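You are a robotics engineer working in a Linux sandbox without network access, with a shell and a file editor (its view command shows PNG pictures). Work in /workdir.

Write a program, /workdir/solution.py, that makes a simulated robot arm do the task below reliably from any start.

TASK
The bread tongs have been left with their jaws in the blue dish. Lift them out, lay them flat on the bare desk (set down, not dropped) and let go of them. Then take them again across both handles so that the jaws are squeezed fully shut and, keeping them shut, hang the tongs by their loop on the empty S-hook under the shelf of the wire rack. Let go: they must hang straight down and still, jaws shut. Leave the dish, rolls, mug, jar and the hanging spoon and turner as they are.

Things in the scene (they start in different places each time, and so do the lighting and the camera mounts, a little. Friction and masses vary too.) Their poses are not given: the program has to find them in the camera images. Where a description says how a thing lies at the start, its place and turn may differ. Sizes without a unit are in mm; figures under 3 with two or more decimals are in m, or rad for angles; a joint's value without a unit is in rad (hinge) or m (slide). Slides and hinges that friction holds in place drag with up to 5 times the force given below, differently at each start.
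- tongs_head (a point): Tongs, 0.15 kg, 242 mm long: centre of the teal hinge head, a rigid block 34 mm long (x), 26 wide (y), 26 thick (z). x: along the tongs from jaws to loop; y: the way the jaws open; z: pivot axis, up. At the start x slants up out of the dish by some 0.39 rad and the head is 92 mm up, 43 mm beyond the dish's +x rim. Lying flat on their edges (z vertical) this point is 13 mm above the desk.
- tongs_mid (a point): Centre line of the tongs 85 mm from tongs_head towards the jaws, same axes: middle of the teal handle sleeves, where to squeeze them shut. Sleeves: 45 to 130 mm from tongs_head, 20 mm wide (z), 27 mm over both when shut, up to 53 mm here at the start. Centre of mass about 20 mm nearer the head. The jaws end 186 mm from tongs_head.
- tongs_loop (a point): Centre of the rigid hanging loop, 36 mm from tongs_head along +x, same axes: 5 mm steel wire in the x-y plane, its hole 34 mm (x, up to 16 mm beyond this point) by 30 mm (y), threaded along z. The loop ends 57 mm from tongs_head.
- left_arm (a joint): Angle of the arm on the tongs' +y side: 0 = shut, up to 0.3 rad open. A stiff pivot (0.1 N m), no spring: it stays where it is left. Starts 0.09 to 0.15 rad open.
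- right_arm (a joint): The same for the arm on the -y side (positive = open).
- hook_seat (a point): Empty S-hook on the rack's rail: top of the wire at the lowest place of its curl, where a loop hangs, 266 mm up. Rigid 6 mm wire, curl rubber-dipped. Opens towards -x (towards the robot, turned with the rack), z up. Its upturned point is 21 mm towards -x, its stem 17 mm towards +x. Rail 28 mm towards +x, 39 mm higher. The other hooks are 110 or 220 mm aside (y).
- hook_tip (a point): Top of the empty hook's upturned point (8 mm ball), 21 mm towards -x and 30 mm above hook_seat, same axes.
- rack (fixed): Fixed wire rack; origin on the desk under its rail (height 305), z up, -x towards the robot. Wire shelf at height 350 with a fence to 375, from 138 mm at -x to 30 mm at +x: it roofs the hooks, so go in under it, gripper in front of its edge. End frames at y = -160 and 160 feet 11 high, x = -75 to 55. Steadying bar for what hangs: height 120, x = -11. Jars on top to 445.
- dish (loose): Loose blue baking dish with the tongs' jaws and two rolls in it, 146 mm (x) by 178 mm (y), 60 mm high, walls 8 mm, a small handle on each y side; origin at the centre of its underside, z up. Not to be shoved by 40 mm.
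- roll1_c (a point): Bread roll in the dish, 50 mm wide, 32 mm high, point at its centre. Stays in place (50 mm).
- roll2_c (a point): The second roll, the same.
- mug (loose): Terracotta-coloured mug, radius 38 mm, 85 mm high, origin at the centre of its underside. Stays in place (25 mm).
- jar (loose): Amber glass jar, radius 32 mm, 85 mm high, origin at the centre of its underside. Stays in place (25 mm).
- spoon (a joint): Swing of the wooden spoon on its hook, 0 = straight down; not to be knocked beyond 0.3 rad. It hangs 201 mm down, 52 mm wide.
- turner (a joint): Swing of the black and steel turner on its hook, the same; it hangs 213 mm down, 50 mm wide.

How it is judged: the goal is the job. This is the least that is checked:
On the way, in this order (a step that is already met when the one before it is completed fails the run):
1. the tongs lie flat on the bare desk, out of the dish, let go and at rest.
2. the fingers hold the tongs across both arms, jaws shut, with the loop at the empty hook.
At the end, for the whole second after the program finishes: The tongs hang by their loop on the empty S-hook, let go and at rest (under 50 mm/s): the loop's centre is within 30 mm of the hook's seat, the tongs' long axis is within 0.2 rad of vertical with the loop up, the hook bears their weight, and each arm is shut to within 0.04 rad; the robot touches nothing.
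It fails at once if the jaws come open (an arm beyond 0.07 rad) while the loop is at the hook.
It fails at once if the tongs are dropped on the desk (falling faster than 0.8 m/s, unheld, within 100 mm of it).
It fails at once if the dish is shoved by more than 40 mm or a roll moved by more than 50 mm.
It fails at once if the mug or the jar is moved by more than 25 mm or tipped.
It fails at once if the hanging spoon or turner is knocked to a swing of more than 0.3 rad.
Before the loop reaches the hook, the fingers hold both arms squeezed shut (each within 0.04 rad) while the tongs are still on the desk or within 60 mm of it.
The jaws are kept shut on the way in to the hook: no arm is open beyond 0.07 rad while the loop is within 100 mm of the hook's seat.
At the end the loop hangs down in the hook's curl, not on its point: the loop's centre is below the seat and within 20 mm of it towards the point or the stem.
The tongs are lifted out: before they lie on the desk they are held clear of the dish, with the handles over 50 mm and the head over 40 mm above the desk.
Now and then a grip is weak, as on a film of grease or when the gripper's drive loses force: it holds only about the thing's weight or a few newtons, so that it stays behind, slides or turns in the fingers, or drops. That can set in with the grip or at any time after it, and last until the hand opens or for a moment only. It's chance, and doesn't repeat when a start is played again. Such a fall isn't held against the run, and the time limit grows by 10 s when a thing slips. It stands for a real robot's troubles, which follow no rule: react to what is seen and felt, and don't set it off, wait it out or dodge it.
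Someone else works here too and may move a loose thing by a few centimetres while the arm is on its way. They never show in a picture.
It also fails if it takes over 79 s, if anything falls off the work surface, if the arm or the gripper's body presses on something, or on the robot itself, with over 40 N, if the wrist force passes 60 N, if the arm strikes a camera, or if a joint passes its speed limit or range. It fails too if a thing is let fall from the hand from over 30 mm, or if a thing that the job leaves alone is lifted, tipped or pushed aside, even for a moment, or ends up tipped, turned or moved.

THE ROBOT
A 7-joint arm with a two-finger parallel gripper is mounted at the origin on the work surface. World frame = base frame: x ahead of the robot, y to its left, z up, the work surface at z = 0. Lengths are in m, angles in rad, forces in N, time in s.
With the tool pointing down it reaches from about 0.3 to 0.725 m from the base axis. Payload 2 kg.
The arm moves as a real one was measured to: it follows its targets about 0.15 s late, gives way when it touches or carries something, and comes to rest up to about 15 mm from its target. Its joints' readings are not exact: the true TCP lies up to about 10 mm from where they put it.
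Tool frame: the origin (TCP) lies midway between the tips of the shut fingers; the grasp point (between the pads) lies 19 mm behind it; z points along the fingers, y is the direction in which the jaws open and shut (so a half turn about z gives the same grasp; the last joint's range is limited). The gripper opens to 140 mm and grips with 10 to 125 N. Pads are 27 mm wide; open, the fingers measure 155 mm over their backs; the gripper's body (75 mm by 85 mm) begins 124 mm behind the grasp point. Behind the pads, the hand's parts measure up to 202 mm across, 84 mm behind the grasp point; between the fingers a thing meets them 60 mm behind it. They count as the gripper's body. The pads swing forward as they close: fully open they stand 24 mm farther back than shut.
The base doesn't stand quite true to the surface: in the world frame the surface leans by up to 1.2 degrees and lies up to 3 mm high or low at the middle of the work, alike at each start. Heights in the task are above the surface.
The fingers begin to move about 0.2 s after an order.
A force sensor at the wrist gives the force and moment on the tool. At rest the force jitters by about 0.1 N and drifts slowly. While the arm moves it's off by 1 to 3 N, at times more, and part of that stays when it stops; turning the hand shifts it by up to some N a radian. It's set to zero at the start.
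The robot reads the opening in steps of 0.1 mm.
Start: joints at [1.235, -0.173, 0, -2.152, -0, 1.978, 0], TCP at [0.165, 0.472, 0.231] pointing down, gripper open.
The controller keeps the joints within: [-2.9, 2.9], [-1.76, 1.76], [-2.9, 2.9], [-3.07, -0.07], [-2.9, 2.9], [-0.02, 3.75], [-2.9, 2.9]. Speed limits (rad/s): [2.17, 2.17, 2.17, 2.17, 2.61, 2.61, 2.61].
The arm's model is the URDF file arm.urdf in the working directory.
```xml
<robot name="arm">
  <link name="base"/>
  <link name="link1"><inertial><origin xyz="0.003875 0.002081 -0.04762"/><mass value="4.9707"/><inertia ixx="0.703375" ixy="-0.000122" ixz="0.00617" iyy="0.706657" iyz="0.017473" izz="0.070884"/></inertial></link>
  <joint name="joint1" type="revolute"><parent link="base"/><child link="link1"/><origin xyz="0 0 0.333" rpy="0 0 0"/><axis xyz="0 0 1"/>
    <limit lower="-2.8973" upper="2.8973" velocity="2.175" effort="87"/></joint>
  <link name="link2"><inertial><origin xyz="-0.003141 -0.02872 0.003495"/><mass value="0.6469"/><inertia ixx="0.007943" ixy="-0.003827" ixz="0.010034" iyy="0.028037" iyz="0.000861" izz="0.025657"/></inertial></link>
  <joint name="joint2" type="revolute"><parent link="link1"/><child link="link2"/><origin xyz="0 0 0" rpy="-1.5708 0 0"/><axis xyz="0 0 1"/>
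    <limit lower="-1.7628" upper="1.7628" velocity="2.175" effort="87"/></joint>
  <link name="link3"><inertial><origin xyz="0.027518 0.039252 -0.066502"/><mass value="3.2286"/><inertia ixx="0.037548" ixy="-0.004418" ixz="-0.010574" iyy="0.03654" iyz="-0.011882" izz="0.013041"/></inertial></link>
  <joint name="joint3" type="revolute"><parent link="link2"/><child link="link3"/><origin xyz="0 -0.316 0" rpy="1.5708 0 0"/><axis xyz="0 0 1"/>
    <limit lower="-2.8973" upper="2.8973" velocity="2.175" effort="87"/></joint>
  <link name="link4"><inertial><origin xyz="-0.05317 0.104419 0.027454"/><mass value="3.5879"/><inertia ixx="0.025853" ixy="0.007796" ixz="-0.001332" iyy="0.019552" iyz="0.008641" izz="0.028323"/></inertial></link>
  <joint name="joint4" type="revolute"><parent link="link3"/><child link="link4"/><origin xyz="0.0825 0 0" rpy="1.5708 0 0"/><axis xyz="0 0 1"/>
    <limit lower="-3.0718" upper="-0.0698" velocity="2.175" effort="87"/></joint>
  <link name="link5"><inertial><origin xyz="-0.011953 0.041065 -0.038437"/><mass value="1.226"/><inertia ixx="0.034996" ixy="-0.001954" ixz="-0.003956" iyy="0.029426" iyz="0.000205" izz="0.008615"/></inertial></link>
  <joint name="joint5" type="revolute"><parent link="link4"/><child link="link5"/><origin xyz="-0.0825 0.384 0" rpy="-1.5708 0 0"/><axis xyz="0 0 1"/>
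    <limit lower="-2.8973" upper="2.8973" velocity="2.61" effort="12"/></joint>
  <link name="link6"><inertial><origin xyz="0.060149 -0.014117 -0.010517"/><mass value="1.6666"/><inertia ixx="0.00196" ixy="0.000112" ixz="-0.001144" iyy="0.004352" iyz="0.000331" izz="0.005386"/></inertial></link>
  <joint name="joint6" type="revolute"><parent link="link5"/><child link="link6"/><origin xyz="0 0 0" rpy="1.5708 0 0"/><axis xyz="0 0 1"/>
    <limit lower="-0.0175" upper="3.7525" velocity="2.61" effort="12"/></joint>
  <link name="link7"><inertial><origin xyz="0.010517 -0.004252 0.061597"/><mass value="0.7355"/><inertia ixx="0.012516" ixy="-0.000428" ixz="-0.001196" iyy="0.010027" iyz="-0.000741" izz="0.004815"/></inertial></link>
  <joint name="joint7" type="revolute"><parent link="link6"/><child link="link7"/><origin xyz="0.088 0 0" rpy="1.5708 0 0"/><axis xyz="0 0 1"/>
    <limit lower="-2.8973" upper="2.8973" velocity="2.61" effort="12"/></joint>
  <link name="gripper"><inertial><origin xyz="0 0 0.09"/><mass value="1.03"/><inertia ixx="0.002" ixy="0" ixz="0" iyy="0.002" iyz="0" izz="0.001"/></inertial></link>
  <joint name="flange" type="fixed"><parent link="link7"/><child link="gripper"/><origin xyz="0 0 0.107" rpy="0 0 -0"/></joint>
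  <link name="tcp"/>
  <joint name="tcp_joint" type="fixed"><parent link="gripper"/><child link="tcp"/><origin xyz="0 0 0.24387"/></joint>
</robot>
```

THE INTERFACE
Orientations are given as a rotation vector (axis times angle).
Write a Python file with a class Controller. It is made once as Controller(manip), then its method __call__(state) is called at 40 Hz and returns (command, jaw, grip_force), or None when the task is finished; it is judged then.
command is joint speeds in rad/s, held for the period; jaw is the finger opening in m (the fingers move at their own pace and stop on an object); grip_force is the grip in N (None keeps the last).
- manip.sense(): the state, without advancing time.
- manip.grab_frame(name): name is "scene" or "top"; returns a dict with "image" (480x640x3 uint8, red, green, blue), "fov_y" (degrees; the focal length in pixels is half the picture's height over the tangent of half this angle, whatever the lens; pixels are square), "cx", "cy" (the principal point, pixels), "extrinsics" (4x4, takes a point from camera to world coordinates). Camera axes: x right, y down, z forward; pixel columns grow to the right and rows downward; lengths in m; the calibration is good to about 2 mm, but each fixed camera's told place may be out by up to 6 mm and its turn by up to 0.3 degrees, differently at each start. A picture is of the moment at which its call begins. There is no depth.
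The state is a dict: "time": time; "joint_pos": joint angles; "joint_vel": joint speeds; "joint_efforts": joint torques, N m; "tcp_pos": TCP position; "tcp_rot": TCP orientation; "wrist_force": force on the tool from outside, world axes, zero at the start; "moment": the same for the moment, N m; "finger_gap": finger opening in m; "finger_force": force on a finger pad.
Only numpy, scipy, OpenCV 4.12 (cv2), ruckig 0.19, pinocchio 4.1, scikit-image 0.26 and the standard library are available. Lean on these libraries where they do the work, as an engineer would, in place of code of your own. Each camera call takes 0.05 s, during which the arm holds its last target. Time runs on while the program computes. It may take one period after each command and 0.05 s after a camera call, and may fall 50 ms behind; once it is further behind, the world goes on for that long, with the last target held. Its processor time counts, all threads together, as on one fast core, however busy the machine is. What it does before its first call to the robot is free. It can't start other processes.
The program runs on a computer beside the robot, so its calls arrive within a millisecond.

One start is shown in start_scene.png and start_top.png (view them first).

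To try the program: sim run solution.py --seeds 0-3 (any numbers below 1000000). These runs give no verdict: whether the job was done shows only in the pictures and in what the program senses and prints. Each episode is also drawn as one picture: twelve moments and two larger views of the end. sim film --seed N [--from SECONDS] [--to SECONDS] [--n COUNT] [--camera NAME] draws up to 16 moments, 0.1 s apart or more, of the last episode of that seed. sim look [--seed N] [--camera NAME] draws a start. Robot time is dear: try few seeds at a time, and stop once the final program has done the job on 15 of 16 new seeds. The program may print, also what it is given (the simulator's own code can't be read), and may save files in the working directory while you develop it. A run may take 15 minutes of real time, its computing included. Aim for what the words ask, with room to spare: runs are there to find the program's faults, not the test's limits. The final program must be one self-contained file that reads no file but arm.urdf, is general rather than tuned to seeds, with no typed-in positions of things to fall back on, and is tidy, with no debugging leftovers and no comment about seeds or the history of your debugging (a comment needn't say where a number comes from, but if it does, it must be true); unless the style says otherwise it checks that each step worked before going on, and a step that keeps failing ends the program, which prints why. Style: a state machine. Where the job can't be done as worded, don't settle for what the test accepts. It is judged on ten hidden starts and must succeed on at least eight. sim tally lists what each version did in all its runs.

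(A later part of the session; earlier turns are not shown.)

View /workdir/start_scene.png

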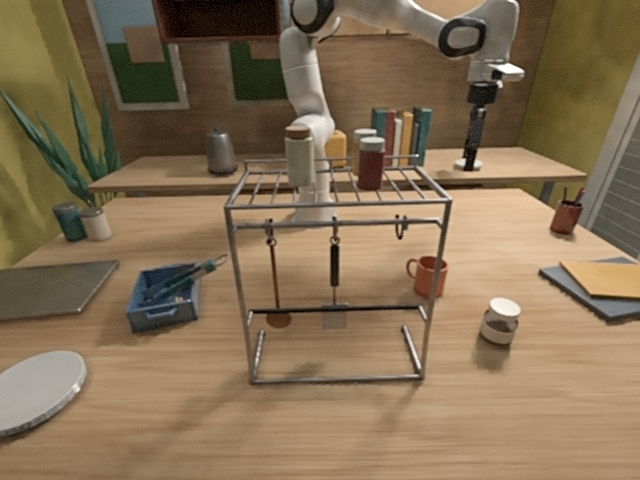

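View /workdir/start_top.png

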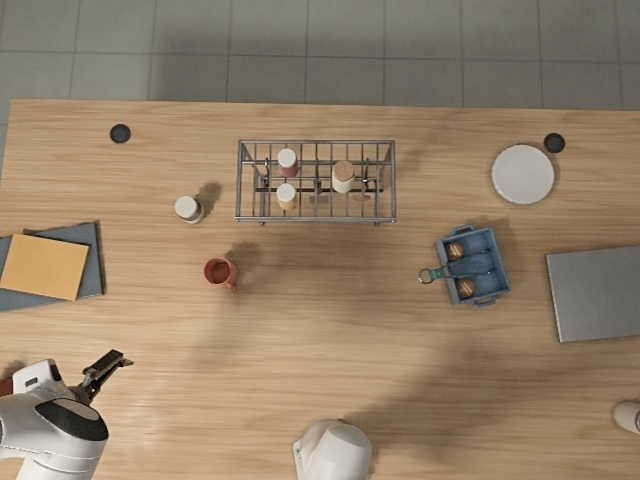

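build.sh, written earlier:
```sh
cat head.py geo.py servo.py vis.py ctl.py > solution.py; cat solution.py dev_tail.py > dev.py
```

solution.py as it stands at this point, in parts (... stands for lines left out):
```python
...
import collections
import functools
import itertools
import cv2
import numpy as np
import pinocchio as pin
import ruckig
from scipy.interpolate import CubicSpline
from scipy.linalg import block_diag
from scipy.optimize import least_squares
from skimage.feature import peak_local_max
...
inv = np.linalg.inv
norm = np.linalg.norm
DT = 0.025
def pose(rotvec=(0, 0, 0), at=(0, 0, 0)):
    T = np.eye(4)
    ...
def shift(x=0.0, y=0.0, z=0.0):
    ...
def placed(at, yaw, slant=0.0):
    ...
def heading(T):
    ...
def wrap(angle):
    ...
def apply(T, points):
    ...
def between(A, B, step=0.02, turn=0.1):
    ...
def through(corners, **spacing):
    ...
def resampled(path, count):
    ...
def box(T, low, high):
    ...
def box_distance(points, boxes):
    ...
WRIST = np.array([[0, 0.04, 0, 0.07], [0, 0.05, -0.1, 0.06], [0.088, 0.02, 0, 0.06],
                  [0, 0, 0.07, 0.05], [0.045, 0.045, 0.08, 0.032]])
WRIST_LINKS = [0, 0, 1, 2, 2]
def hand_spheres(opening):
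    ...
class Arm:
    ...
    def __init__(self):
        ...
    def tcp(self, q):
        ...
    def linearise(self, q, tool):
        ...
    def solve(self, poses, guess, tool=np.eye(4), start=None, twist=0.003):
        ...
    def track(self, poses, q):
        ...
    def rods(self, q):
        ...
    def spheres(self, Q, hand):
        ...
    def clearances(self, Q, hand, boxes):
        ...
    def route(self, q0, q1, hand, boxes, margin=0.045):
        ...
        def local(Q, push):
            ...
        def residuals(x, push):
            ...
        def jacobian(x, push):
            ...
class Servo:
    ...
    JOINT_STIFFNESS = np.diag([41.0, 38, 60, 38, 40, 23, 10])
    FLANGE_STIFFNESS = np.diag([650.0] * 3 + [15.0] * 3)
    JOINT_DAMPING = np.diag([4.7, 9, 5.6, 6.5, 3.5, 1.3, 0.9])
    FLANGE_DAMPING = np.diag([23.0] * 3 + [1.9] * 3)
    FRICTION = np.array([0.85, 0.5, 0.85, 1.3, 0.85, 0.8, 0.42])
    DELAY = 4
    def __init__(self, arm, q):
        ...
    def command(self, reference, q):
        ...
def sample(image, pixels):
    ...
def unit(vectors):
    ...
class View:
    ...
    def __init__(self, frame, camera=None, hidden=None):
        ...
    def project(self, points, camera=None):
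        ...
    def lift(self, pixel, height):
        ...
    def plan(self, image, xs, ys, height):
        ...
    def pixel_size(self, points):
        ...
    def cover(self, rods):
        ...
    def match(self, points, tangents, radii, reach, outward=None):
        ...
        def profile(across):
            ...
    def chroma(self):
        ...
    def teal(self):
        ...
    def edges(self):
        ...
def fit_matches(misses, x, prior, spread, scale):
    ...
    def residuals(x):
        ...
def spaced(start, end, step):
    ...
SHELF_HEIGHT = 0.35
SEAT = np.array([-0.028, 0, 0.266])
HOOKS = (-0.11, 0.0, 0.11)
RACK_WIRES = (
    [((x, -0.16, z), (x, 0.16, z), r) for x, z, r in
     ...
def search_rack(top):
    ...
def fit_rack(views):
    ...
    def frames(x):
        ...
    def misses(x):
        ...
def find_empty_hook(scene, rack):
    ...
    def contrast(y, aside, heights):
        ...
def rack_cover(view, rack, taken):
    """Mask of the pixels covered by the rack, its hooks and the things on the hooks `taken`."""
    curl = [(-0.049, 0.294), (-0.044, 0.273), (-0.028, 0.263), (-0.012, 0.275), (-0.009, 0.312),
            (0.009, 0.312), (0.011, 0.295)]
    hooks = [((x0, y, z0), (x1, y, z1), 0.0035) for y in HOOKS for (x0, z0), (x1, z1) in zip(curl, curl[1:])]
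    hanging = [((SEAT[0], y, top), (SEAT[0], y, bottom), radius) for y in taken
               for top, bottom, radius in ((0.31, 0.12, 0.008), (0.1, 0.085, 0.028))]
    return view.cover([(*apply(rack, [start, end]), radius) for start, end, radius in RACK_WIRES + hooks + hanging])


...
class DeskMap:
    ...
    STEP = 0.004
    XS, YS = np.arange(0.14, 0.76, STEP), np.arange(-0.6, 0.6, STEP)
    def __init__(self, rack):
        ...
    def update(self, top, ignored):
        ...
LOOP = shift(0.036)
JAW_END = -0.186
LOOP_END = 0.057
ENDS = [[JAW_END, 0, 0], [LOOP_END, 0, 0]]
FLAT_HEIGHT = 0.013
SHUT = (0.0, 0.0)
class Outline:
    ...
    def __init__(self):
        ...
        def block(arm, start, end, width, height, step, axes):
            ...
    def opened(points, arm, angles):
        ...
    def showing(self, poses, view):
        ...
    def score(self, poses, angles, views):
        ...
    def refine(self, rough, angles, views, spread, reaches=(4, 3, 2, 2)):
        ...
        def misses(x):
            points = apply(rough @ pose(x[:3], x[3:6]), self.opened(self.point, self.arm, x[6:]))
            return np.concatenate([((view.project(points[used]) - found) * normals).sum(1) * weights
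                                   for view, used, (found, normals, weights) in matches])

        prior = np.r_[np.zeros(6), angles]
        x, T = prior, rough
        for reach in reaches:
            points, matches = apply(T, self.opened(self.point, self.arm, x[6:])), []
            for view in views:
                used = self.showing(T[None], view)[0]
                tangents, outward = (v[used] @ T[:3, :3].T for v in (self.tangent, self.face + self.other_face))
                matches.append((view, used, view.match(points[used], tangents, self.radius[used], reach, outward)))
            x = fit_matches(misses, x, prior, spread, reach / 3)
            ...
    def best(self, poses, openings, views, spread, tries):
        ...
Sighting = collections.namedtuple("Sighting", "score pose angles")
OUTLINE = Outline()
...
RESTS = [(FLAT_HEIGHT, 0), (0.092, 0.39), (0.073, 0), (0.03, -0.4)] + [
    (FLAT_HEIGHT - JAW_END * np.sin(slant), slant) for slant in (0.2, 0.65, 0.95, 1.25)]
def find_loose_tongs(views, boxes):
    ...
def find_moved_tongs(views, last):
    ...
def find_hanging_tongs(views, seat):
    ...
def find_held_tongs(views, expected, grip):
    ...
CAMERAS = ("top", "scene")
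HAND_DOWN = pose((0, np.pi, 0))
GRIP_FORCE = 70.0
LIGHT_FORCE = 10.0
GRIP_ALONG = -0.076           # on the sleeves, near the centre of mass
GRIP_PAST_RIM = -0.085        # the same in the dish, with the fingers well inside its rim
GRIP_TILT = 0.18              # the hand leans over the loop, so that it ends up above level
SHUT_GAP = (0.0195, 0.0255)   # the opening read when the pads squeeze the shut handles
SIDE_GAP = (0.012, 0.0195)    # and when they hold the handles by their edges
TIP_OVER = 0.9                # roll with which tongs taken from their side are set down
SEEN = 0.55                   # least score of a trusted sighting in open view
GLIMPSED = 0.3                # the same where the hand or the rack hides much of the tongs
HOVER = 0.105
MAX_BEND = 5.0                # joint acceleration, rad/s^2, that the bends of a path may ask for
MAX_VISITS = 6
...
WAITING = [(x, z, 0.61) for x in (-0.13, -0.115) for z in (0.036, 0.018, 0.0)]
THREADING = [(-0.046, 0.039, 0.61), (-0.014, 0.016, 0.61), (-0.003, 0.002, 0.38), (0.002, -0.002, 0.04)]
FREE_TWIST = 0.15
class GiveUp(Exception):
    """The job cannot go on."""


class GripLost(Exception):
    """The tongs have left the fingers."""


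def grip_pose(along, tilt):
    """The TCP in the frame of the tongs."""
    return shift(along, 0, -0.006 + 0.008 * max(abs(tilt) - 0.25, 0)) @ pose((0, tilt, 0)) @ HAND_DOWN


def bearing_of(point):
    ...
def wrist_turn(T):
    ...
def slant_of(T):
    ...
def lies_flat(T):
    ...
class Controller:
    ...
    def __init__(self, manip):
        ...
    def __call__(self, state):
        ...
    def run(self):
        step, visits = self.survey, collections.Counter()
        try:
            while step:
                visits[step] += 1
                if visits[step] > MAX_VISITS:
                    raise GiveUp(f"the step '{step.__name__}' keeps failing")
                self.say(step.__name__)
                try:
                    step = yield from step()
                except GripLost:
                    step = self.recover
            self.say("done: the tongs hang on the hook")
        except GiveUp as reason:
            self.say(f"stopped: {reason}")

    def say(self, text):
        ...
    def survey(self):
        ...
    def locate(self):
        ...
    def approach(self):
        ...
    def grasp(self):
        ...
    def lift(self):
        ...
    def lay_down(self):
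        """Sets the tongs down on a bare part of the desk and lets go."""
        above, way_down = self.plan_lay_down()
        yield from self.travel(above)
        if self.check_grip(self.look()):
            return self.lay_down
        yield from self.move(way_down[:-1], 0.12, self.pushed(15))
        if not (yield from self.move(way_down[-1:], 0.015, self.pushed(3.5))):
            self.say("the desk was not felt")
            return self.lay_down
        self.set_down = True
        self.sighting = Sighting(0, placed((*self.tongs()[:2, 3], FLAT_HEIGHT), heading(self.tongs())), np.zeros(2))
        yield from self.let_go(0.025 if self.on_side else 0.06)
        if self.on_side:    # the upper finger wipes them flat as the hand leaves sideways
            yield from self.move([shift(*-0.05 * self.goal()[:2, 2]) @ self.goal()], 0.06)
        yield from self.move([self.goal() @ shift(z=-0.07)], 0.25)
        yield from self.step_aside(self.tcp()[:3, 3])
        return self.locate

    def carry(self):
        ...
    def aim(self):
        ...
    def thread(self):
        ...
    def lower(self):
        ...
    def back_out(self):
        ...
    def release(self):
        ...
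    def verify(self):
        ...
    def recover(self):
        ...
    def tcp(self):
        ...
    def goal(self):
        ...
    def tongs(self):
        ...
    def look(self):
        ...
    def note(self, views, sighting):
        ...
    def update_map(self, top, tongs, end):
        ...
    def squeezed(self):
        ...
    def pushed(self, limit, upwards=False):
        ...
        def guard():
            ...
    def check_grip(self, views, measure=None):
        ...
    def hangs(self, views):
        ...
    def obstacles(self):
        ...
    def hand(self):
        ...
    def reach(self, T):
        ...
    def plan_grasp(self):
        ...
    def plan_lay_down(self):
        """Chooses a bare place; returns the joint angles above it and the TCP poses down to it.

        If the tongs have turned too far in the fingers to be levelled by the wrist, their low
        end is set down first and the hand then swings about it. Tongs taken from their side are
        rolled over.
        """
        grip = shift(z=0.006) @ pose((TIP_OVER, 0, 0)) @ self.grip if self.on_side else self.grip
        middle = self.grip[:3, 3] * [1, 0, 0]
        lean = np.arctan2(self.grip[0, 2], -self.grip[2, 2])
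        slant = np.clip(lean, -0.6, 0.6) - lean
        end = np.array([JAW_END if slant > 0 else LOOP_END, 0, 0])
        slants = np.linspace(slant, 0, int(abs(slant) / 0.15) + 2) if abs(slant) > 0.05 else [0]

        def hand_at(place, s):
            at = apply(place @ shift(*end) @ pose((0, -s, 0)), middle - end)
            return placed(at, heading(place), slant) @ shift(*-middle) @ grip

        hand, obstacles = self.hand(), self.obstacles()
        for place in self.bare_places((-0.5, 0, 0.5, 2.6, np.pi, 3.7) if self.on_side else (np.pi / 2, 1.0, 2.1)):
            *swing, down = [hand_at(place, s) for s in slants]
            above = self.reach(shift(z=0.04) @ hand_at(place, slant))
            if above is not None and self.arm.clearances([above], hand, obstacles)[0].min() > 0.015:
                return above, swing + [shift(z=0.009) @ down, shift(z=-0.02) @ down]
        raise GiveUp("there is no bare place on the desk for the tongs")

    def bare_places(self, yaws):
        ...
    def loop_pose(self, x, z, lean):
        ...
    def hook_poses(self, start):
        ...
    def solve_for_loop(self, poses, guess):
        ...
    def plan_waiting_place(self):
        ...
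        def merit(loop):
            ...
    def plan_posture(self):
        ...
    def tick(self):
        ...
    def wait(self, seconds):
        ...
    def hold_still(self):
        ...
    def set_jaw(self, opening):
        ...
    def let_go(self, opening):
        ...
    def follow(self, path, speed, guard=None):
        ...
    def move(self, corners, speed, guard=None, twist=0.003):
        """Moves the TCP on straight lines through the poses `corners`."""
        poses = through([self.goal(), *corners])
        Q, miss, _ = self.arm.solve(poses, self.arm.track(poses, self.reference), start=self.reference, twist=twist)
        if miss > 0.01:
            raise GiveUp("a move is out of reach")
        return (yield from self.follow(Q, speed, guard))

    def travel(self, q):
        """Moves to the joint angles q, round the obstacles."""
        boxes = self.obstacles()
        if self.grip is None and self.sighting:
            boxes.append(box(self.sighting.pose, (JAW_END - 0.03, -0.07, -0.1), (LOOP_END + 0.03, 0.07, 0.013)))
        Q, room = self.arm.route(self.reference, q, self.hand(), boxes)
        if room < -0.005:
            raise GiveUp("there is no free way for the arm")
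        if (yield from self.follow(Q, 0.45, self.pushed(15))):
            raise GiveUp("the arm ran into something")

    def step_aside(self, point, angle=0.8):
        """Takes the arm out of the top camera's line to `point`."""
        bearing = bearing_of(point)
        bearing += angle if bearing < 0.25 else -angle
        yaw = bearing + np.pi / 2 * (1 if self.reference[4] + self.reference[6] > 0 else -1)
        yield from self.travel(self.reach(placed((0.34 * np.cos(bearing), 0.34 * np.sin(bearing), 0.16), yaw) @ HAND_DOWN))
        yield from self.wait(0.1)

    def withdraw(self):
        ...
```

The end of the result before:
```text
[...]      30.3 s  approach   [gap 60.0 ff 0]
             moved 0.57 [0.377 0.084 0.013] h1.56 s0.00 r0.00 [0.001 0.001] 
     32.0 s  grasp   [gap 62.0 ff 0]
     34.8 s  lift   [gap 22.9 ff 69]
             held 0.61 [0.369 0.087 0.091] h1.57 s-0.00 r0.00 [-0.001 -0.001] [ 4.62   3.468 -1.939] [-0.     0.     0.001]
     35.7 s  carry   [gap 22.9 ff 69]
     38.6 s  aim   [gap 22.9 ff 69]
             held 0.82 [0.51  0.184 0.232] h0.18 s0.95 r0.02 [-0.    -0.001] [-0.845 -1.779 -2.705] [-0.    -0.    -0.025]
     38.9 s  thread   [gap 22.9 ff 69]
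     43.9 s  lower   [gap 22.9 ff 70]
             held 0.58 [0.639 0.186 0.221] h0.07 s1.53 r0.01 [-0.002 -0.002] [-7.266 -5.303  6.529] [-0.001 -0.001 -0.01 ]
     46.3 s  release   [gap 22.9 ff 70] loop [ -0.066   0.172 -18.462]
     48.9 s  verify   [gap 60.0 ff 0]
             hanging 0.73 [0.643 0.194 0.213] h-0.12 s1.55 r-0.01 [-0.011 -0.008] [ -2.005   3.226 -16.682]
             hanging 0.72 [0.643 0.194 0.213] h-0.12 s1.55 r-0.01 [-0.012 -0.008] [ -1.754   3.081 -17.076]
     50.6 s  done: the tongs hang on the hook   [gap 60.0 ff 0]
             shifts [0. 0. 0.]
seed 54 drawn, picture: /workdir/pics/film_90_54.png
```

```bash
cd /workdir && python - <<'E'
s=open('ctl.py').read()
def R(a,b):
    global s
    assert s.count(a)==1,a
    s=s.replace(a,b)
R("0.12, self.pushed(15))\n        if not (yield from self.move(way_down[-1:]","0.12, self.pushed(22))\n        if not (yield from self.move(way_down[-1:]")
R('''def grip_pose(''','''class GripShifted(Exception):
    """The tongs have slid or turned in the fingers on the way."""


def grip_pose(''')
R("""                    step = self.recover
""","""                    step = self.recover
                except GripShifted:
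                    step = self.lay_down
""")
R("""        if (yield from self.follow(Q, 0.45, self.pushed(15))):
            raise GiveUp("the arm ran into something")
""","""        start = self.reference
        if (yield from self.follow(Q, 0.45, self.pushed(15))):
            passed = np.vstack([start, Q[:norm(Q - self.reference, axis=1).argmin()]])
            yield from self.follow(passed[::-1][:3], 0.15)
            if self.grip is not None and self.check_grip(self.look()):
                raise GripShifted
            raise GiveUp("the arm ran into something")
""")
R("""        yaw = bearing + np.pi / 2 * (1 if self.reference[4] + self.reference[6] > 0 else -1)
        yield from self.travel(self.reach(placed((0.34 * np.cos(bearing), 0.34 * np.sin(bearing), 0.16), yaw) @ HAND_DOWN))
""","""        quarter = np.pi / 2 if self.reference[4] + self.reference[6] > 0 else -np.pi / 2
        aside = pose((0, 0, bearing)) @ placed((0.34, 0, 0.16), quarter) @ HAND_DOWN
        yield from self.travel(self.reach(aside))
""")
open('ctl.py','w').write(s)
E
sh build.sh; awk 'length>112{print FILENAME":"FNR": "length}' solution.py; python -m pyflakes solution.py 2>&1 | head; sed -n '/^# -* the job/,/# -* sensing/p' solution.py
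F='survey|^1 run|printed'
cat > piv2.py <<'E'
GRIP_PAST_RIM = -0.11
_Dev = Controller
class Controller(_Dev):
    kk = 0
    def __call__(s, st):
        out = super().__call__(st)
        s.kk += s.tag == 'lay_down'
        return (out[0], 0.0272, 10.0) if out and 0 < s.kk < 45 else out
E
cat dev.py piv2.py > f_a.py; sim run f_a.py --seeds 55 | grep -vE "$F" | cut -c1-150
```

```text
solution.py:472: 116
solution.py:593: 115
solution.py:835: 113
solution.py:892: 116
solution.py:1125: 114
solution.py:1254: 116
# ---------------------------------------------------------------- the job

CAMERAS = ("top", "scene")
HAND_DOWN = pose((0, np.pi, 0))
GRIP_FORCE = 70.0
LIGHT_FORCE = 10.0
GRIP_ALONG = -0.076           # on the sleeves, near the centre of mass
GRIP_PAST_RIM = -0.085        # the same in the dish, with the fingers well inside its rim
GRIP_TILT = 0.18              # the hand leans over the loop, so that it ends up above level
SHUT_GAP = (0.0195, 0.0255)   # the opening read when the pads squeeze the shut handles
SIDE_GAP = (0.012, 0.0195)    # and when they hold the handles by their edges
TIP_OVER = 0.9                # roll with which tongs taken from their side are set down
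SEEN = 0.55                   # least score of a trusted sighting in open view
GLIMPSED = 0.3                # the same where the hand or the rack hides much of the tongs
HOVER = 0.105
MAX_BEND = 5.0                # joint acceleration, rad/s^2, that the bends of a path may ask for
MAX_VISITS = 6

# The loop's centre from the hook's seat (x, z), and the tongs' lean from the vertical.
WAITING = [(x, z, 0.61) for x in (-0.13, -0.115) for z in (0.036, 0.018, 0.0)]
THREADING = [(-0.046, 0.039, 0.61), (-0.014, 0.016, 0.61), (-0.003, 0.002, 0.38), (0.002, -0.002, 0.04)]
FREE_TWIST = 0.15


class GiveUp(Exception):
    """The job cannot go on."""


class GripLost(Exception):
    """The tongs have left the fingers."""


class GripShifted(Exception):
    """The tongs have slid or turned in the fingers on the way."""


def grip_pose(along, tilt):
    """The TCP in the frame of the tongs."""
    return shift(along, 0, -0.006 + 0.008 * max(abs(tilt) - 0.25, 0)) @ pose((0, tilt, 0)) @ HAND_DOWN


def bearing_of(point):
    return np.arctan2(point[1], point[0])


def wrist_turn(T):
    """About what joint 7 must be for the TCP pose T, with the hand pointing down."""
    return wrap(bearing_of(T[:3, 3]) - np.arctan2(T[0, 1], -T[1, 1]))


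def slant_of(T):
    return np.arcsin(T[2, 0])


def lies_flat(T):
    return abs(T[2, 3] - FLAT_HEIGHT) < 0.008 and abs(T[2, 2]) > 0.98


class Controller:
    """Each state is a generator that yields once per period and returns the next state."""

    def __init__(self, manip):
        self.manip = manip
        self.arm = Arm()
        self.state = manip.sense()
        self.reference = np.array(self.state["joint_pos"], float)
        self.servo = Servo(self.arm, self.reference)
        self.jaw, self.force = 0.08, GRIP_FORCE
        self.sighting = None    # the loose tongs, as last seen
        self.grip = None        # the TCP in the tongs' frame while they are held
        self.on_side = False    # they were found on their side, and are held by the handles' edges
        self.fit_to_hang = False  # they are held as the way in to the hook needs it
        self.set_down = False   # the tongs have been laid on the desk and let go
        self.laid_flat = False  # and were then seen to lie flat
        self.machine = self.run()

    def __call__(self, state):
        self.state = state
        try:
            next(self.machine)
        except StopIteration:
            return None
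        return self.servo.command(self.reference, state["joint_pos"]), self.jaw, self.force

    def run(self):
        step, visits = self.survey, collections.Counter()
        try:
            while step:
                visits[step] += 1
                if visits[step] > MAX_VISITS:
                    raise GiveUp(f"the step '{step.__name__}' keeps failing")
                self.say(step.__name__)
                try:
                    step = yield from step()
                except GripLost:
                    step = self.recover
                except GripShifted:
                    step = self.lay_down
            self.say("done: the tongs hang on the hook")
        except GiveUp as reason:
            self.say(f"stopped: {reason}")

    def say(self, text):
        print(f"{self.state['time']:5.1f} s  {text}")

    # ------------------------------------------------------------ states

    def survey(self):
        """Finds the rack, the desk's plane and the empty hook."""
        yield
        frames = [self.manip.grab_frame(name) for name in CAMERAS]
        views = [View(frame) for frame in frames]
        rack, seen = fit_rack(views)
        hook, lead = find_empty_hook(views[1], rack)
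        if seen < 0.55 or lead < 0.1:
            self.say("the rack or its empty hook is not clear in the pictures")
            return self.survey
        desk = rack @ pose((0, 0, -heading(rack)))
        self.arm.base = inv(desk @ shift(*inv(desk)[:2, 3]))
        self.rack = self.arm.base @ rack
        self.seat = self.rack @ shift(*SEAT) @ shift(y=hook)
        self.cameras = [(self.arm.base @ view.camera, rack_cover(view, rack, set(HOOKS) - {hook}))
                        for view in views]
        self.scene = View(frames[1], *self.cameras[1])
        self.map = DeskMap(self.rack)
        self.fixtures = [box(self.rack, (-0.142, -0.165, 0.346), (0.034, 0.165, 0.445)),
                         box(np.eye(4), (-0.1, -0.08, 0), (0.07, 0.08, 0.41))]
        self.under_shelf = [box(self.rack, (-0.045, -0.165, 0.05), (0.06, 0.165, 0.35))] + [
            box(self.rack @ shift(y=y), (-0.075, -0.006, 0), (0.055, 0.006, 0.011)) for y in (-0.16, 0.16)]
        return self.locate

    def locate(self):
        """Finds the loose tongs and the things round them."""
        yield
        views = self.look()
        sighting = find_loose_tongs(views, self.fixtures + self.map.boxes)
        if sighting.score < SEEN:
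            self.say("the tongs are not in sight")
            yield from self.step_aside(self.tcp()[:3, 3], 1.1)
            return self.locate
        self.note(views, sighting)
        self.laid_flat |= self.set_down and lies_flat(sighting.pose)
        return self.approach

    def approach(self):
        """Brings the open hand over the handles and checks that they are still there."""
        self.plan_grasp()
        yield from self.travel(self.hover)
        yield from self.wait(0.2)
        views = self.look()
        last, now = self.sighting, find_moved_tongs(views, self.sighting)
        marks = [[0, 0, 0], [-0.13, 0, 0]]
        if now.score > GLIMPSED and norm(apply(now.pose, marks) - apply(last.pose, marks), axis=1).max() < 0.008:
            return self.grasp
        self.say("the tongs are no longer where they were")
        if now.score > SEEN + 0.15:
            self.note(views, now)
            return self.approach
        yield from self.step_aside(last.pose[:3, 3])
        return self.locate

    def grasp(self):
        """Goes down round the handles and squeezes them shut."""
        goal = self.grasp_pose
        if not (yield from self.move([goal @ shift(z=-0.035)], 0.2, self.pushed(9))):
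            yield from self.move([goal], 0.06, self.pushed(7))
        yield from self.wait(0.2)
        if norm(self.tcp()[:3, 3] - goal[:3, 3]) < 0.008:
            self.force = GRIP_FORCE
            yield from self.set_jaw(0)
            if self.squeezed():
                self.grip, self.sighting = self.planned_grip, None
                return self.lift
            self.say(f"the handles are not squeezed shut (opening {self.state['finger_gap']:.4f} m)")
            yield from self.set_jaw(0.08)
        else:
            self.say("the fingers met something on the way down")
        yield from self.move([goal @ shift(z=-HOVER)], 0.2)
        yield from self.step_aside(goal[:3, 3])
        return self.locate

    def lift(self):
        """Lifts the tongs clear and checks that they came along."""
        ends = apply(inv(self.rack) @ self.tongs(), ENDS)
        under_rack = max((x + 0.08 for x, y, _ in ends if abs(y) < 0.18), default=0)
        if under_rack > 0:
            low = shift(z=0.02) @ self.goal()
            yield from self.move([low, shift(*-under_rack * self.rack[:3, 0]) @ low], 0.1, self.pushed(7))
        yield from self.move([shift(z=0.08) @ self.goal()], 0.2)
        yield from self.wait(0.15)
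        views = self.look()
        slipped = self.check_grip(views)
        self.update_map(views[0], self.tongs(), JAW_END)
        ends = apply(self.tongs(), ENDS)
        if slipped or box_distance(ends, self.obstacles()).min() < 0.025:
            yield from self.move([shift(z=max(0.12 - ends[:, 2].min(), 0.005)) @ self.goal()], 0.2)
        return self.carry if self.laid_flat and self.fit_to_hang else self.lay_down

    def lay_down(self):
        """Sets the tongs down on a bare part of the desk and lets go."""
        above, way_down = self.plan_lay_down()
        yield from self.travel(above)
        if self.check_grip(self.look()):
            return self.lay_down
        yield from self.move(way_down[:-1], 0.12, self.pushed(22))
        if not (yield from self.move(way_down[-1:], 0.015, self.pushed(3.5))):
            self.say("the desk was not felt")
            return self.lay_down
        self.set_down = True
        self.sighting = Sighting(0, placed((*self.tongs()[:2, 3], FLAT_HEIGHT), heading(self.tongs())), np.zeros(2))
        yield from self.let_go(0.025 if self.on_side else 0.06)
        if self.on_side:    # the upper finger wipes them flat as the hand leaves sideways
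            yield from self.move([shift(*-0.05 * self.goal()[:2, 2]) @ self.goal()], 0.06)
        yield from self.move([self.goal() @ shift(z=-0.07)], 0.25)
        yield from self.step_aside(self.tcp()[:3, 3])
        return self.locate

    def carry(self):
        """Takes the tongs to the front of the shelf, in the posture that reaches under it."""
        self.hook_path = self.plan_posture()
        yield from self.travel(self.hook_path[0])
        return self.aim

    def aim(self):
        """Measures where the loop is, in sight of both cameras."""
        yield from self.wait(0.35)
        if self.check_grip(self.look(), measure=SEEN) or not self.squeezed():
            return self.lay_down
        return self.thread

    def thread(self):
        """Passes the loop over the hook's point and brings the tongs upright."""
        poses, before_point = self.hook_poses(self.tongs() @ LOOP)
        Q = self.solve_for_loop(poses, resampled(self.hook_path, len(poses)))
        self.way_in = np.vstack([self.reference, Q])
        if not (yield from self.follow(Q[:before_point], 0.12, self.pushed(7))):
            yield from self.wait(0.25)
            if not (yield from self.follow(Q[before_point:], 0.045, self.pushed(7))):
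                return self.lower
        self.say("the loop knocked against something")
        return self.back_out

    def lower(self):
        """Centres the loop over the seat and lowers it until the hook bears on it."""
        yield from self.wait(0.2)
        if self.check_grip(self.look(), measure=GLIMPSED):
            return self.back_out
        loop = self.goal() @ inv(self.grip) @ LOOP
        centred = shift(*(self.seat[:2, 3] - loop[:2, 3])) @ loop
        poses = through([loop, centred, shift(z=self.seat[2, 3] - 0.025 - loop[2, 3]) @ centred], step=0.004)
        Q = self.solve_for_loop(poses, [self.reference] * len(poses))
        if (yield from self.follow(Q, 0.015, self.pushed(2.5, upwards=True))):
            return self.release
        self.say("the hook was not felt")
        return self.back_out

    def back_out(self):
        """Lets go if the tongs hang on the hook after all; else takes them out the way they came."""
        if self.hangs(self.look()):
            return self.release
        nearest = max(norm(self.way_in - self.reference, axis=1).argmin(), 1)
        if (yield from self.follow(self.way_in[:nearest][::-1], 0.07, self.pushed(15))):
            self.say("the loop is caught on the hook")
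            return self.release
        return self.aim

    def release(self):
        """Opens the fingers a little and draws them back from under the shelf."""
        yield from self.let_go(0.06)
        yield from self.withdraw()
        return self.verify

    def verify(self):
        """Watches the tongs until they hang still."""
        last = None
        for _ in range(12):
            yield from self.wait(0.2)
            sighting = self.hangs(self.look())
            if not sighting:
                break
            jaws = apply(sighting.pose, [JAW_END, 0, 0])
            if last is not None and abs((jaws - last) @ self.rack[:3, 1]) < 0.002:
                yield from self.wait(1.0)
                return None
            last = jaws
        else:
            raise GiveUp("the tongs keep swinging")
        self.say("the tongs do not hang on the hook")
        yield from self.step_aside(self.seat[:3, 3])
        return self.locate

    def recover(self):
        """Clears the view after the tongs have left the fingers."""
        self.say("the tongs slipped out of the fingers")
        self.grip = None
        self.hold_still()
        yield from self.set_jaw(0.06)
        where = self.tcp()[:3, 3]
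        if norm(where - self.seat[:3, 3]) < 0.19:
            yield from self.withdraw()
            return self.verify
        yield from self.move([shift(z=np.clip(0.13 - where[2], 0.005, 0.1)) @ self.goal()], 0.25)
        yield from self.step_aside(where)
        return self.locate

    # ------------------------------------------------------------ sensing
seed 55: ran (47.38 s, 4.11 s of it while the program computed)
  peaks (forces smoothed over 0.04 s; joint_speed as a share of its limit): {'wrist_N': 7.49, 'joint_speed': 0.63}
      0.0 s  locate   [gap 140.0 ff 0]
             loose 0.90 [ 0.378 -0.264  0.09 ] h1.52 s0.40 r-0.01 [0.117 0.115] 
      0.3 s  approach   [gap 128.0 ff 0]
             log/r641_-66
             moved 0.87 [ 0.378 -0.264  0.09 ] h1.52 s0.40 r-0.01 [0.117 0.114] 
      3.5 s  grasp   [gap 78.2 ff 0]
      6.3 s  lift   [gap 23.2 ff 69]
             held 1.00 [ 0.375 -0.258  0.168] h1.52 s0.40 r0.01 [-0.001 -0.001] [ 2.008  0.436 -2.854] [-0.001  0.    -0.012]
      7.3 s  lay_down   [gap 23.2 ff 69]
             8.04 finger force 11.8 gap 0.0262
             held 0.44 [ 0.369 -0.074  0.05 ] h1.57 s-0.01 r-0.00 [0. 0.] [-77.905   4.834  -4.254] [0.    0.009 0.004]
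      9.1 s  the tongs have slid or turned in the fingers   [gap 27.2 ff 0]
      9.1 s  lay_down   [gap 27.2 ff 0]
      9.6 s  recover   [gap 0.0 ff 0]
      9.6 s  the tongs slipped out of the fingers   [gap 0.0 ff 0]
             9.63 finger force 0.0 gap 0.0000
     12.4 s  locate   [gap 60.0 ff 0]
             loose 0.80 [ 0.354 -0.133  0.021] h1.72 s-0.45 r0.00 [-0.  0.] 
     12.5 s  approach   [gap 60.0 ff 0]
             moved 0.79 [ 0.354 -0.133  0.021] h1.73 s-0.45 r0.00 [-0. -0.] 
     14.4 s  grasp   [gap 62.0 ff 0]
     17.2 s  lift   [gap 21.9 ff 70]
             held 0.67 [ 0.344 -0.134  0.096] h1.72 s-0.31 r0.00 [-0.001 -0.001] [ 0.38   6.025 -0.107] [ 0.    -0.132 -0.004]
     18.1 s  the tongs have slid or turned in the fingers   [gap 21.9 ff 70]
     19.2 s  lay_down   [gap 21.9 ff 70]
             held 0.58 [ 0.339 -0.002  0.055] h1.55 s-0.00 r0.00 [-0.002 -0.003] [-3.463  0.768  2.66 ] [-0.     0.    -0.019]
     25.1 s  locate   [gap 60.0 ff 0]
             loose 0.94 [ 0.338 -0.004  0.013] h1.54 s0.00 r-0.00 [-0. -0.] 
     25.1 s  approach   [gap 60.0 ff 0]
             moved 0.66 [ 0.337 -0.003  0.012] h1.55 s0.00 r-0.00 [-0.001 -0.001] 
     26.9 s  grasp   [gap 62.0 ff 0]
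     29.6 s  lift   [gap 23.1 ff 69]
             held 0.64 [ 0.328 -0.001  0.091] h1.51 s-0.00 r-0.00 [-0.001 -0.003] [ 1.538  5.869 -3.17 ] [-0.    -0.    -0.025]
     30.6 s  carry   [gap 23.1 ff 69]
     33.9 s  aim   [gap 23.1 ff 69]
             held 0.93 [ 0.5   -0.054  0.236] h-0.10 s0.96 r0.02 [-0.001 -0.003] [-4.096 -0.828  5.043] [-0.     0.    -0.025]
     34.2 s  thread   [gap 23.1 ff 69]
     39.3 s  lower   [gap 23.1 ff 69]
             held 0.74 [ 0.641 -0.071  0.229] h0.09 s1.53 r-0.00 [-0.003 -0.003] [ 1.565 -3.927  2.037] [-0.001  0.001 -0.   ]
     41.7 s  release   [gap 23.1 ff 69] loop [  0.055   0.246 -14.757]
     44.3 s  verify   [gap 60.0 ff 0]
             hanging 0.90 [ 0.645 -0.067  0.215] h0.12 s1.54 r-0.01 [-0.008 -0.015] [  3.827   0.189 -15.438]
             hanging 0.89 [ 0.644 -0.067  0.214] h0.11 s1.54 r-0.01 [-0.009 -0.013] [  3.193   0.051 -15.591]
     46.0 s  done: the tongs hang on the hook   [gap 60.0 ff 0]
             shifts [2. 0. 0.]
seed 55 drawn, picture: /workdir/pics/film_91_55.png
```

```bash
cd /workdir && python - <<'E'
s=open('ctl.py').read()
def R(a,b):
    global s
    assert s.count(a)==1,a
    s=s.replace(a,b)
R("""        if self.check_grip(self.look(), measure=SEEN) or not self.squeezed():
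            return self.lay_down
        return self.thread
""","""        if self.check_grip(self.look(), measure=SEEN) or not (self.squeezed() and self.fit_to_hang):
            return self.lay_down
        return self.thread
""")
R("HOVER = 0.105\n","HOVER = 0.105                 # how far short of a grip the hand stops to look again\n")
R("MAX_VISITS = 6\n","MAX_VISITS = 6                # to any one state\n")
R("FREE_TWIST = 0.15\n","FREE_TWIST = 0.15             # scale of the turn about the vertical that is allowed at the hook\n")
R("""        self.sighting = None    # the loose tongs, as last seen
        self.grip = None        # the TCP in the tongs' frame while they are held
        self.on_side = False    # they were found on their side, and are held by the handles' edges
        self.fit_to_hang = False  # they are held as the way in to the hook needs it
        self.set_down = False   # the tongs have been laid on the desk and let go
        self.laid_flat = False  # and were then seen to lie flat
""","""        self.sighting = None      # the loose tongs, as last seen
        self.grip = None          # the TCP in the tongs' frame while they are held
        self.on_side = False      # they lay on their side; that frame is then rolled to have z up
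        self.fit_to_hang = False  # they are held as the way in to the hook needs it
        self.set_down = False     # they have been laid on the desk and let go
        self.laid_flat = False    # and were then seen to lie flat
""")
R("""        self.fixtures = [box(self.rack, (-0.142, -0.165, 0.346), (0.034, 0.165, 0.445)),
                         box(np.eye(4), (-0.1, -0.08, 0), (0.07, 0.08, 0.41))]
        self.under_shelf = [box(self.rack, (-0.045, -0.165, 0.05), (0.06, 0.165, 0.35))] + [
            box(self.rack @ shift(y=y), (-0.075, -0.006, 0), (0.055, 0.006, 0.011)) for y in (-0.16, 0.16)]
""","""        shelf = box(self.rack, (-0.142, -0.165, 0.346), (0.034, 0.165, 0.445))
        robot_base = box(np.eye(4), (-0.1, -0.08, 0), (0.07, 0.08, 0.41))
        hooks = box(self.rack, (-0.045, -0.165, 0.05), (0.06, 0.165, 0.35))
        feet = [box(self.rack, (-0.075, y - 0.006, 0), (0.055, y + 0.006, 0.011)) for y in (-0.16, 0.16)]
        self.fixtures, self.under_shelf = [shelf, robot_base], [hooks, *feet]
""")
R("""        if now.score > GLIMPSED and norm(apply(now.pose, marks) - apply(last.pose, marks), axis=1).max() < 0.008:
""","""        moved = norm(apply(now.pose, marks) - apply(last.pose, marks), axis=1).max()
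        if now.score > GLIMPSED and moved < 0.008:
""")
R("""        self.set_down = True
        self.sighting = Sighting(0, placed((*self.tongs()[:2, 3], FLAT_HEIGHT), heading(self.tongs())), np.zeros(2))
""","""        left_at = placed((*self.tongs()[:2, 3], FLAT_HEIGHT), heading(self.tongs()))
        self.set_down, self.sighting = True, Sighting(0, left_at, np.zeros(2))
""")
R("""        for place in self.bare_places((-0.5, 0, 0.5, 2.6, np.pi, 3.7) if self.on_side else (np.pi / 2, 1.0, 2.1)):
""","""        yaws = (-0.5, 0, 0.5, 2.6, np.pi, 3.7) if self.on_side else (np.pi / 2, 1.0, 2.1)
        for place in self.bare_places(yaws):
""")
R("""        Q, miss, _ = self.arm.solve(poses, self.arm.track(poses, self.reference), start=self.reference, twist=twist)
""","""        guess = self.arm.track(poses, self.reference)
        Q, miss, _ = self.arm.solve(poses, guess, start=self.reference, twist=twist)
""")
open('ctl.py','w').write(s)
s=open('vis.py').read()
R("""    return view.cover([(*apply(rack, [start, end]), radius) for start, end, radius in RACK_WIRES + hooks + hanging])
""","""    rods = RACK_WIRES + hooks + hanging
    return view.cover([(*apply(rack, [start, end]), radius) for start, end, radius in rods])
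""")
R("""                matches.append((view, used, view.match(points[used], tangents, self.radius[used], reach, outward)))
""","""                found = view.match(points[used], tangents, self.radius[used], reach, outward)
                matches.append((view, used, found))
""")
open('vis.py','w').write(s)
E
sh build.sh; awk 'length>112' solution.py; grep -n -i -E 'seed|debug|pickle|open\(' solution.py; sed -n '/# -* sensing/,$p' solution.py | sed -n '60,190p'; md5sum solution.py; sim run solution.py --seeds 100-107 > o1; grep -E '^seed .*: |peaks|done|stopped' o1; grep -vE '^seed|peaks|done|  (survey|locate|approach|grasp|lift|lay_down|carry|aim|thread|lower|release|verify)$' o1
```

```text
        return slipped

    def hangs(self, views):
        """The sighting of the tongs if they hang in the hook's curl, else None."""
        sighting = find_hanging_tongs(views, self.seat)
        loop = inv(self.seat) @ sighting.pose @ LOOP
        in_curl = norm(loop[:2, 3]) < 0.012 and -0.022 < loop[2, 3] < -0.006
        return sighting if sighting.score > GLIMPSED and in_curl and loop[2, 0] > np.cos(0.2) else None

    # ------------------------------------------------------------ planning

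    def obstacles(self):
        return self.fixtures + self.under_shelf + self.map.boxes

    def hand(self):
        """Spheres round the gripper and what it holds."""
        if self.grip is None:
            return hand_spheres(self.jaw)
        tongs = apply(inv(self.grip), [[x, 0, 0] for x in (0.038, 0, -0.04, -0.08, -0.125, -0.17)])
        return np.vstack([hand_spheres(0.027), np.c_[tongs, np.full(len(tongs), 0.018)]])

    def reach(self, T):
        """Joint angles for the TCP pose T with the wrist in its usual posture, or None."""
        Q, miss, _ = self.arm.solve([T], [[bearing_of(T[:3, 3]), -0.2, 0, -2.4, 0, 2.2, wrist_turn(T)]])
        return Q[0] if miss < 0.002 else None

    def plan_grasp(self):
        """Chooses a grip across both handles that the arm can reach without touching anything."""
        _, T, angles = self.sighting
        T = T @ pose((0, 0, (angles[1] - angles[0]) / 2))
        T = T if T[2, 2] > 0 else T @ pose((np.pi, 0, 0))
        level = placed(T[:3, 3], np.arctan2(T[1, 0], T[0, 0]), 0 if lies_flat(T) else slant_of(T))
        if lies_flat(T):
            level[2, 3] = FLAT_HEIGHT
        self.jaw = 0.062 + 0.07 * max(angles.sum(), 0)
        self.on_side = abs(T[2, 1]) > 0.7
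        hand, obstacles, options = self.hand(), self.obstacles(), []
        fingers = len(WRIST) + np.flatnonzero(hand[:, 2] > -0.06)
        on_desk = T[2, 3] < 0.03
        places = (GRIP_ALONG if on_desk else GRIP_PAST_RIM, -0.095, -0.06, -0.115)
        for tilt, along in itertools.product((GRIP_TILT, 0, -0.25, 0.45, -0.5, 0.7, -0.75), places):
            grip = grip_pose(along, tilt)
            if abs(wrist_turn(level @ grip)) > 2.4:
                grip = grip @ pose((0, 0, np.pi))
            Q = [self.reach(level @ grip @ shift(z=back)) for back in (-HOVER, 0)]
            if any(q is None for q in Q):
                continue
            near, centres = self.arm.clearances(Q, hand, obstacles)
            if np.delete(near, fingers, axis=1).min() > 0.008:
                finger_room = box_distance(centres[:, fingers], obstacles).min()
                options.append((finger_room, Q[0], grip, 0 <= tilt <= GRIP_TILT and along > -0.1))
                if finger_room > 0.018 or not on_desk:
                    break
        if not options:
            raise GiveUp("the tongs lie where the hand cannot take them")
        _, self.hover, self.planned_grip, usual = max(options, key=lambda option: option[0])
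        self.grasp_pose = level @ self.planned_grip
        self.fit_to_hang = usual and not self.on_side

    def plan_lay_down(self):
        """Chooses a bare place; returns the joint angles above it and the TCP poses down to it.

        If the tongs have turned too far in the fingers to be levelled by the wrist, their low
        end is set down first and the hand then swings about it. Tongs taken from their side are
        rolled over.
        """
        grip = shift(z=0.006) @ pose((TIP_OVER, 0, 0)) @ self.grip if self.on_side else self.grip
        middle = self.grip[:3, 3] * [1, 0, 0]
        lean = np.arctan2(self.grip[0, 2], -self.grip[2, 2])
        slant = np.clip(lean, -0.6, 0.6) - lean
        end = np.array([JAW_END if slant > 0 else LOOP_END, 0, 0])
        slants = np.linspace(slant, 0, int(abs(slant) / 0.15) + 2) if abs(slant) > 0.05 else [0]

        def hand_at(place, s):
            at = apply(place @ shift(*end) @ pose((0, -s, 0)), middle - end)
            return placed(at, heading(place), slant) @ shift(*-middle) @ grip

        hand, obstacles = self.hand(), self.obstacles()
        yaws = (-0.5, 0, 0.5, 2.6, np.pi, 3.7) if self.on_side else (np.pi / 2, 1.0, 2.1)
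        for place in self.bare_places(yaws):
            *swing, down = [hand_at(place, s) for s in slants]
            above = self.reach(shift(z=0.04) @ hand_at(place, slant))
            if above is not None and self.arm.clearances([above], hand, obstacles)[0].min() > 0.015:
                return above, swing + [shift(z=0.009) @ down, shift(z=-0.02) @ down]
        raise GiveUp("there is no bare place on the desk for the tongs")

    def bare_places(self, yaws):
        """Poses for the tongs on the desk, those with most room round them and the hand first."""
        places = [placed((x, y, FLAT_HEIGHT), yaw) @ shift(-GRIP_ALONG)
                  for x in (0.34, 0.37, 0.4) for y in np.arange(-0.2, 0.16, 0.025) for yaw in yaws]
        line = [[x, 0, 0] for x in np.linspace(JAW_END, LOOP_END, 7)] + [[-0.03, 0, 0.35], [-0.03, 0, 0.45]]
        obstacles, here = self.obstacles(), self.tongs()[:3, 3]
        rooms = np.array([box_distance(apply(T, line), obstacles) for T in places])
        merits = (np.minimum(rooms[:, :7].min(1), 0.09) + np.minimum(rooms[:, 7:].min(1), 0.14)
                  - [0.05 * norm(T[:3, 3] - here) + 0.02 * abs(T[0, 0]) for T in places])
        return [places[i] for i in np.argsort(-merits)[:60] if rooms[i].min() > 0.035]

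    def loop_pose(self, x, z, lean):
        return self.seat @ placed((x, 0, z), 0, np.pi / 2 - lean)

    def hook_poses(self, start):
        """Poses of the loop from `start` into the hook, and how many lead up to its point."""
        corners = [self.loop_pose(*corner) for corner in THREADING]
        first = shift(*(start[:3, 3] - corners[0][:3, 3])) @ corners[0]
        way_up = between(first, corners[0])
        return way_up + through(corners, step=0.008, turn=0.06), len(way_up)

    def solve_for_loop(self, poses, guess):
        Q, miss, _ = self.arm.solve(poses, guess, inv(self.grip) @ LOOP, self.reference, FREE_TWIST)
        if miss > 0.002:
            raise GiveUp("the hook is out of reach")
        return Q

    def plan_waiting_place(self):
        """Pose of the loop before the shelf in which the scene camera best shows its height.

        That camera looks through the rack and nearly along the tongs: they should be seen
        somewhat from the side, with the jaws clear of the hooks and the rail.
        """
        scene = self.scene
        cover = cv2.GaussianBlur(scene.hidden, (0, 0), 3)

        def merit(loop):
            jaws = apply(loop @ inv(LOOP), [[x, 0, z] for x in (JAW_END, -0.155) for z in (-0.012, 0.012)])
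            sideways = abs(unit(loop[:3, 3] - scene.camera[:3, 3]) @ loop[:3, 1])
            room = box_distance(jaws, self.obstacles()).min()
            return (2 * min(sideways, 0.15) - sample(cover, scene.project(jaws)).mean()
                    - 40 * max(0.04 - room, 0) - abs((inv(self.seat) @ loop)[1, 3]))

        return max((self.loop_pose(*place) @ shift(y=y) for place in WAITING
                    for y in (-0.05, -0.025, 0, 0.025, 0.05)), key=merit)
7ea0f26fb36073067a0957d51a1d40ff  solution.py
seed 100: ran (35.73 s, 3.33 s of it while the program computed)
  peaks (forces smoothed over 0.04 s; joint_speed as a share of its limit): {'wrist_N': 7.5, 'joint_speed': 0.58}
     34.4 s  done: the tongs hang on the hook
seed 101: ran (36.33 s, 3.03 s of it while the program computed)
  peaks (forces smoothed over 0.04 s; joint_speed as a share of its limit): {'wrist_N': 5.64, 'joint_speed': 0.57}
     35.0 s  done: the tongs hang on the hook
seed 102: ran (35.74 s, 3.19 s of it while the program computed)
  peaks (forces smoothed over 0.04 s; joint_speed as a share of its limit): {'wrist_N': 6.7, 'joint_speed': 0.57}
     34.4 s  done: the tongs hang on the hook
seed 103: ran (36.37 s, 3.17 s of it while the program computed)
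  peaks (forces smoothed over 0.04 s; joint_speed as a share of its limit): {'wrist_N': 10.35, 'joint_speed': 0.65}
     35.1 s  done: the tongs hang on the hook
seed 104: ran (36.13 s, 3.26 s of it while the program computed)
  peaks (forces smoothed over 0.04 s; joint_speed as a share of its limit): {'wrist_N': 8.73, 'joint_speed': 0.6}
     34.8 s  done: the tongs hang on the hook
seed 105: ran (36.68 s, 3.41 s of it while the program computed)
  peaks (forces smoothed over 0.04 s; joint_speed as a share of its limit): {'wrist_N': 7.42, 'joint_speed': 0.55}
     35.4 s  done: the tongs hang on the hook
seed 106: ran (36.02 s, 3.09 s of it while the program computed)
  peaks (forces smoothed over 0.04 s; joint_speed as a share of its limit): {'wrist_N': 7.46, 'joint_speed': 0.64}
     34.7 s  done: the tongs hang on the hook
seed 107: ran (35.39 s, 2.97 s of it while the program computed)
  peaks (forces smoothed over 0.04 s; joint_speed as a share of its limit): {'wrist_N': 6.08, 'joint_speed': 0.61}
     34.1 s  done: the tongs hang on the hook
seed 100 drawn, picture: /workdir/pics/film_99_100.png
seed 101 drawn, picture: /workdir/pics/film_99_101.png
seed 102 drawn, picture: /workdir/pics/film_99_102.png
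seed 103 drawn, picture: /workdir/pics/film_99_103.png
seed 104 drawn, picture: /workdir/pics/film_99_104.png
seed 105 drawn, picture: /workdir/pics/film_99_105.png
seed 106 drawn, picture: /workdir/pics/film_99_106.png
seed 107 drawn, picture: /workdir/pics/film_99_107.png
  printed:
  printed:
  printed:
  printed:
  printed:
  printed:
  printed:
  printed:
8 run
```

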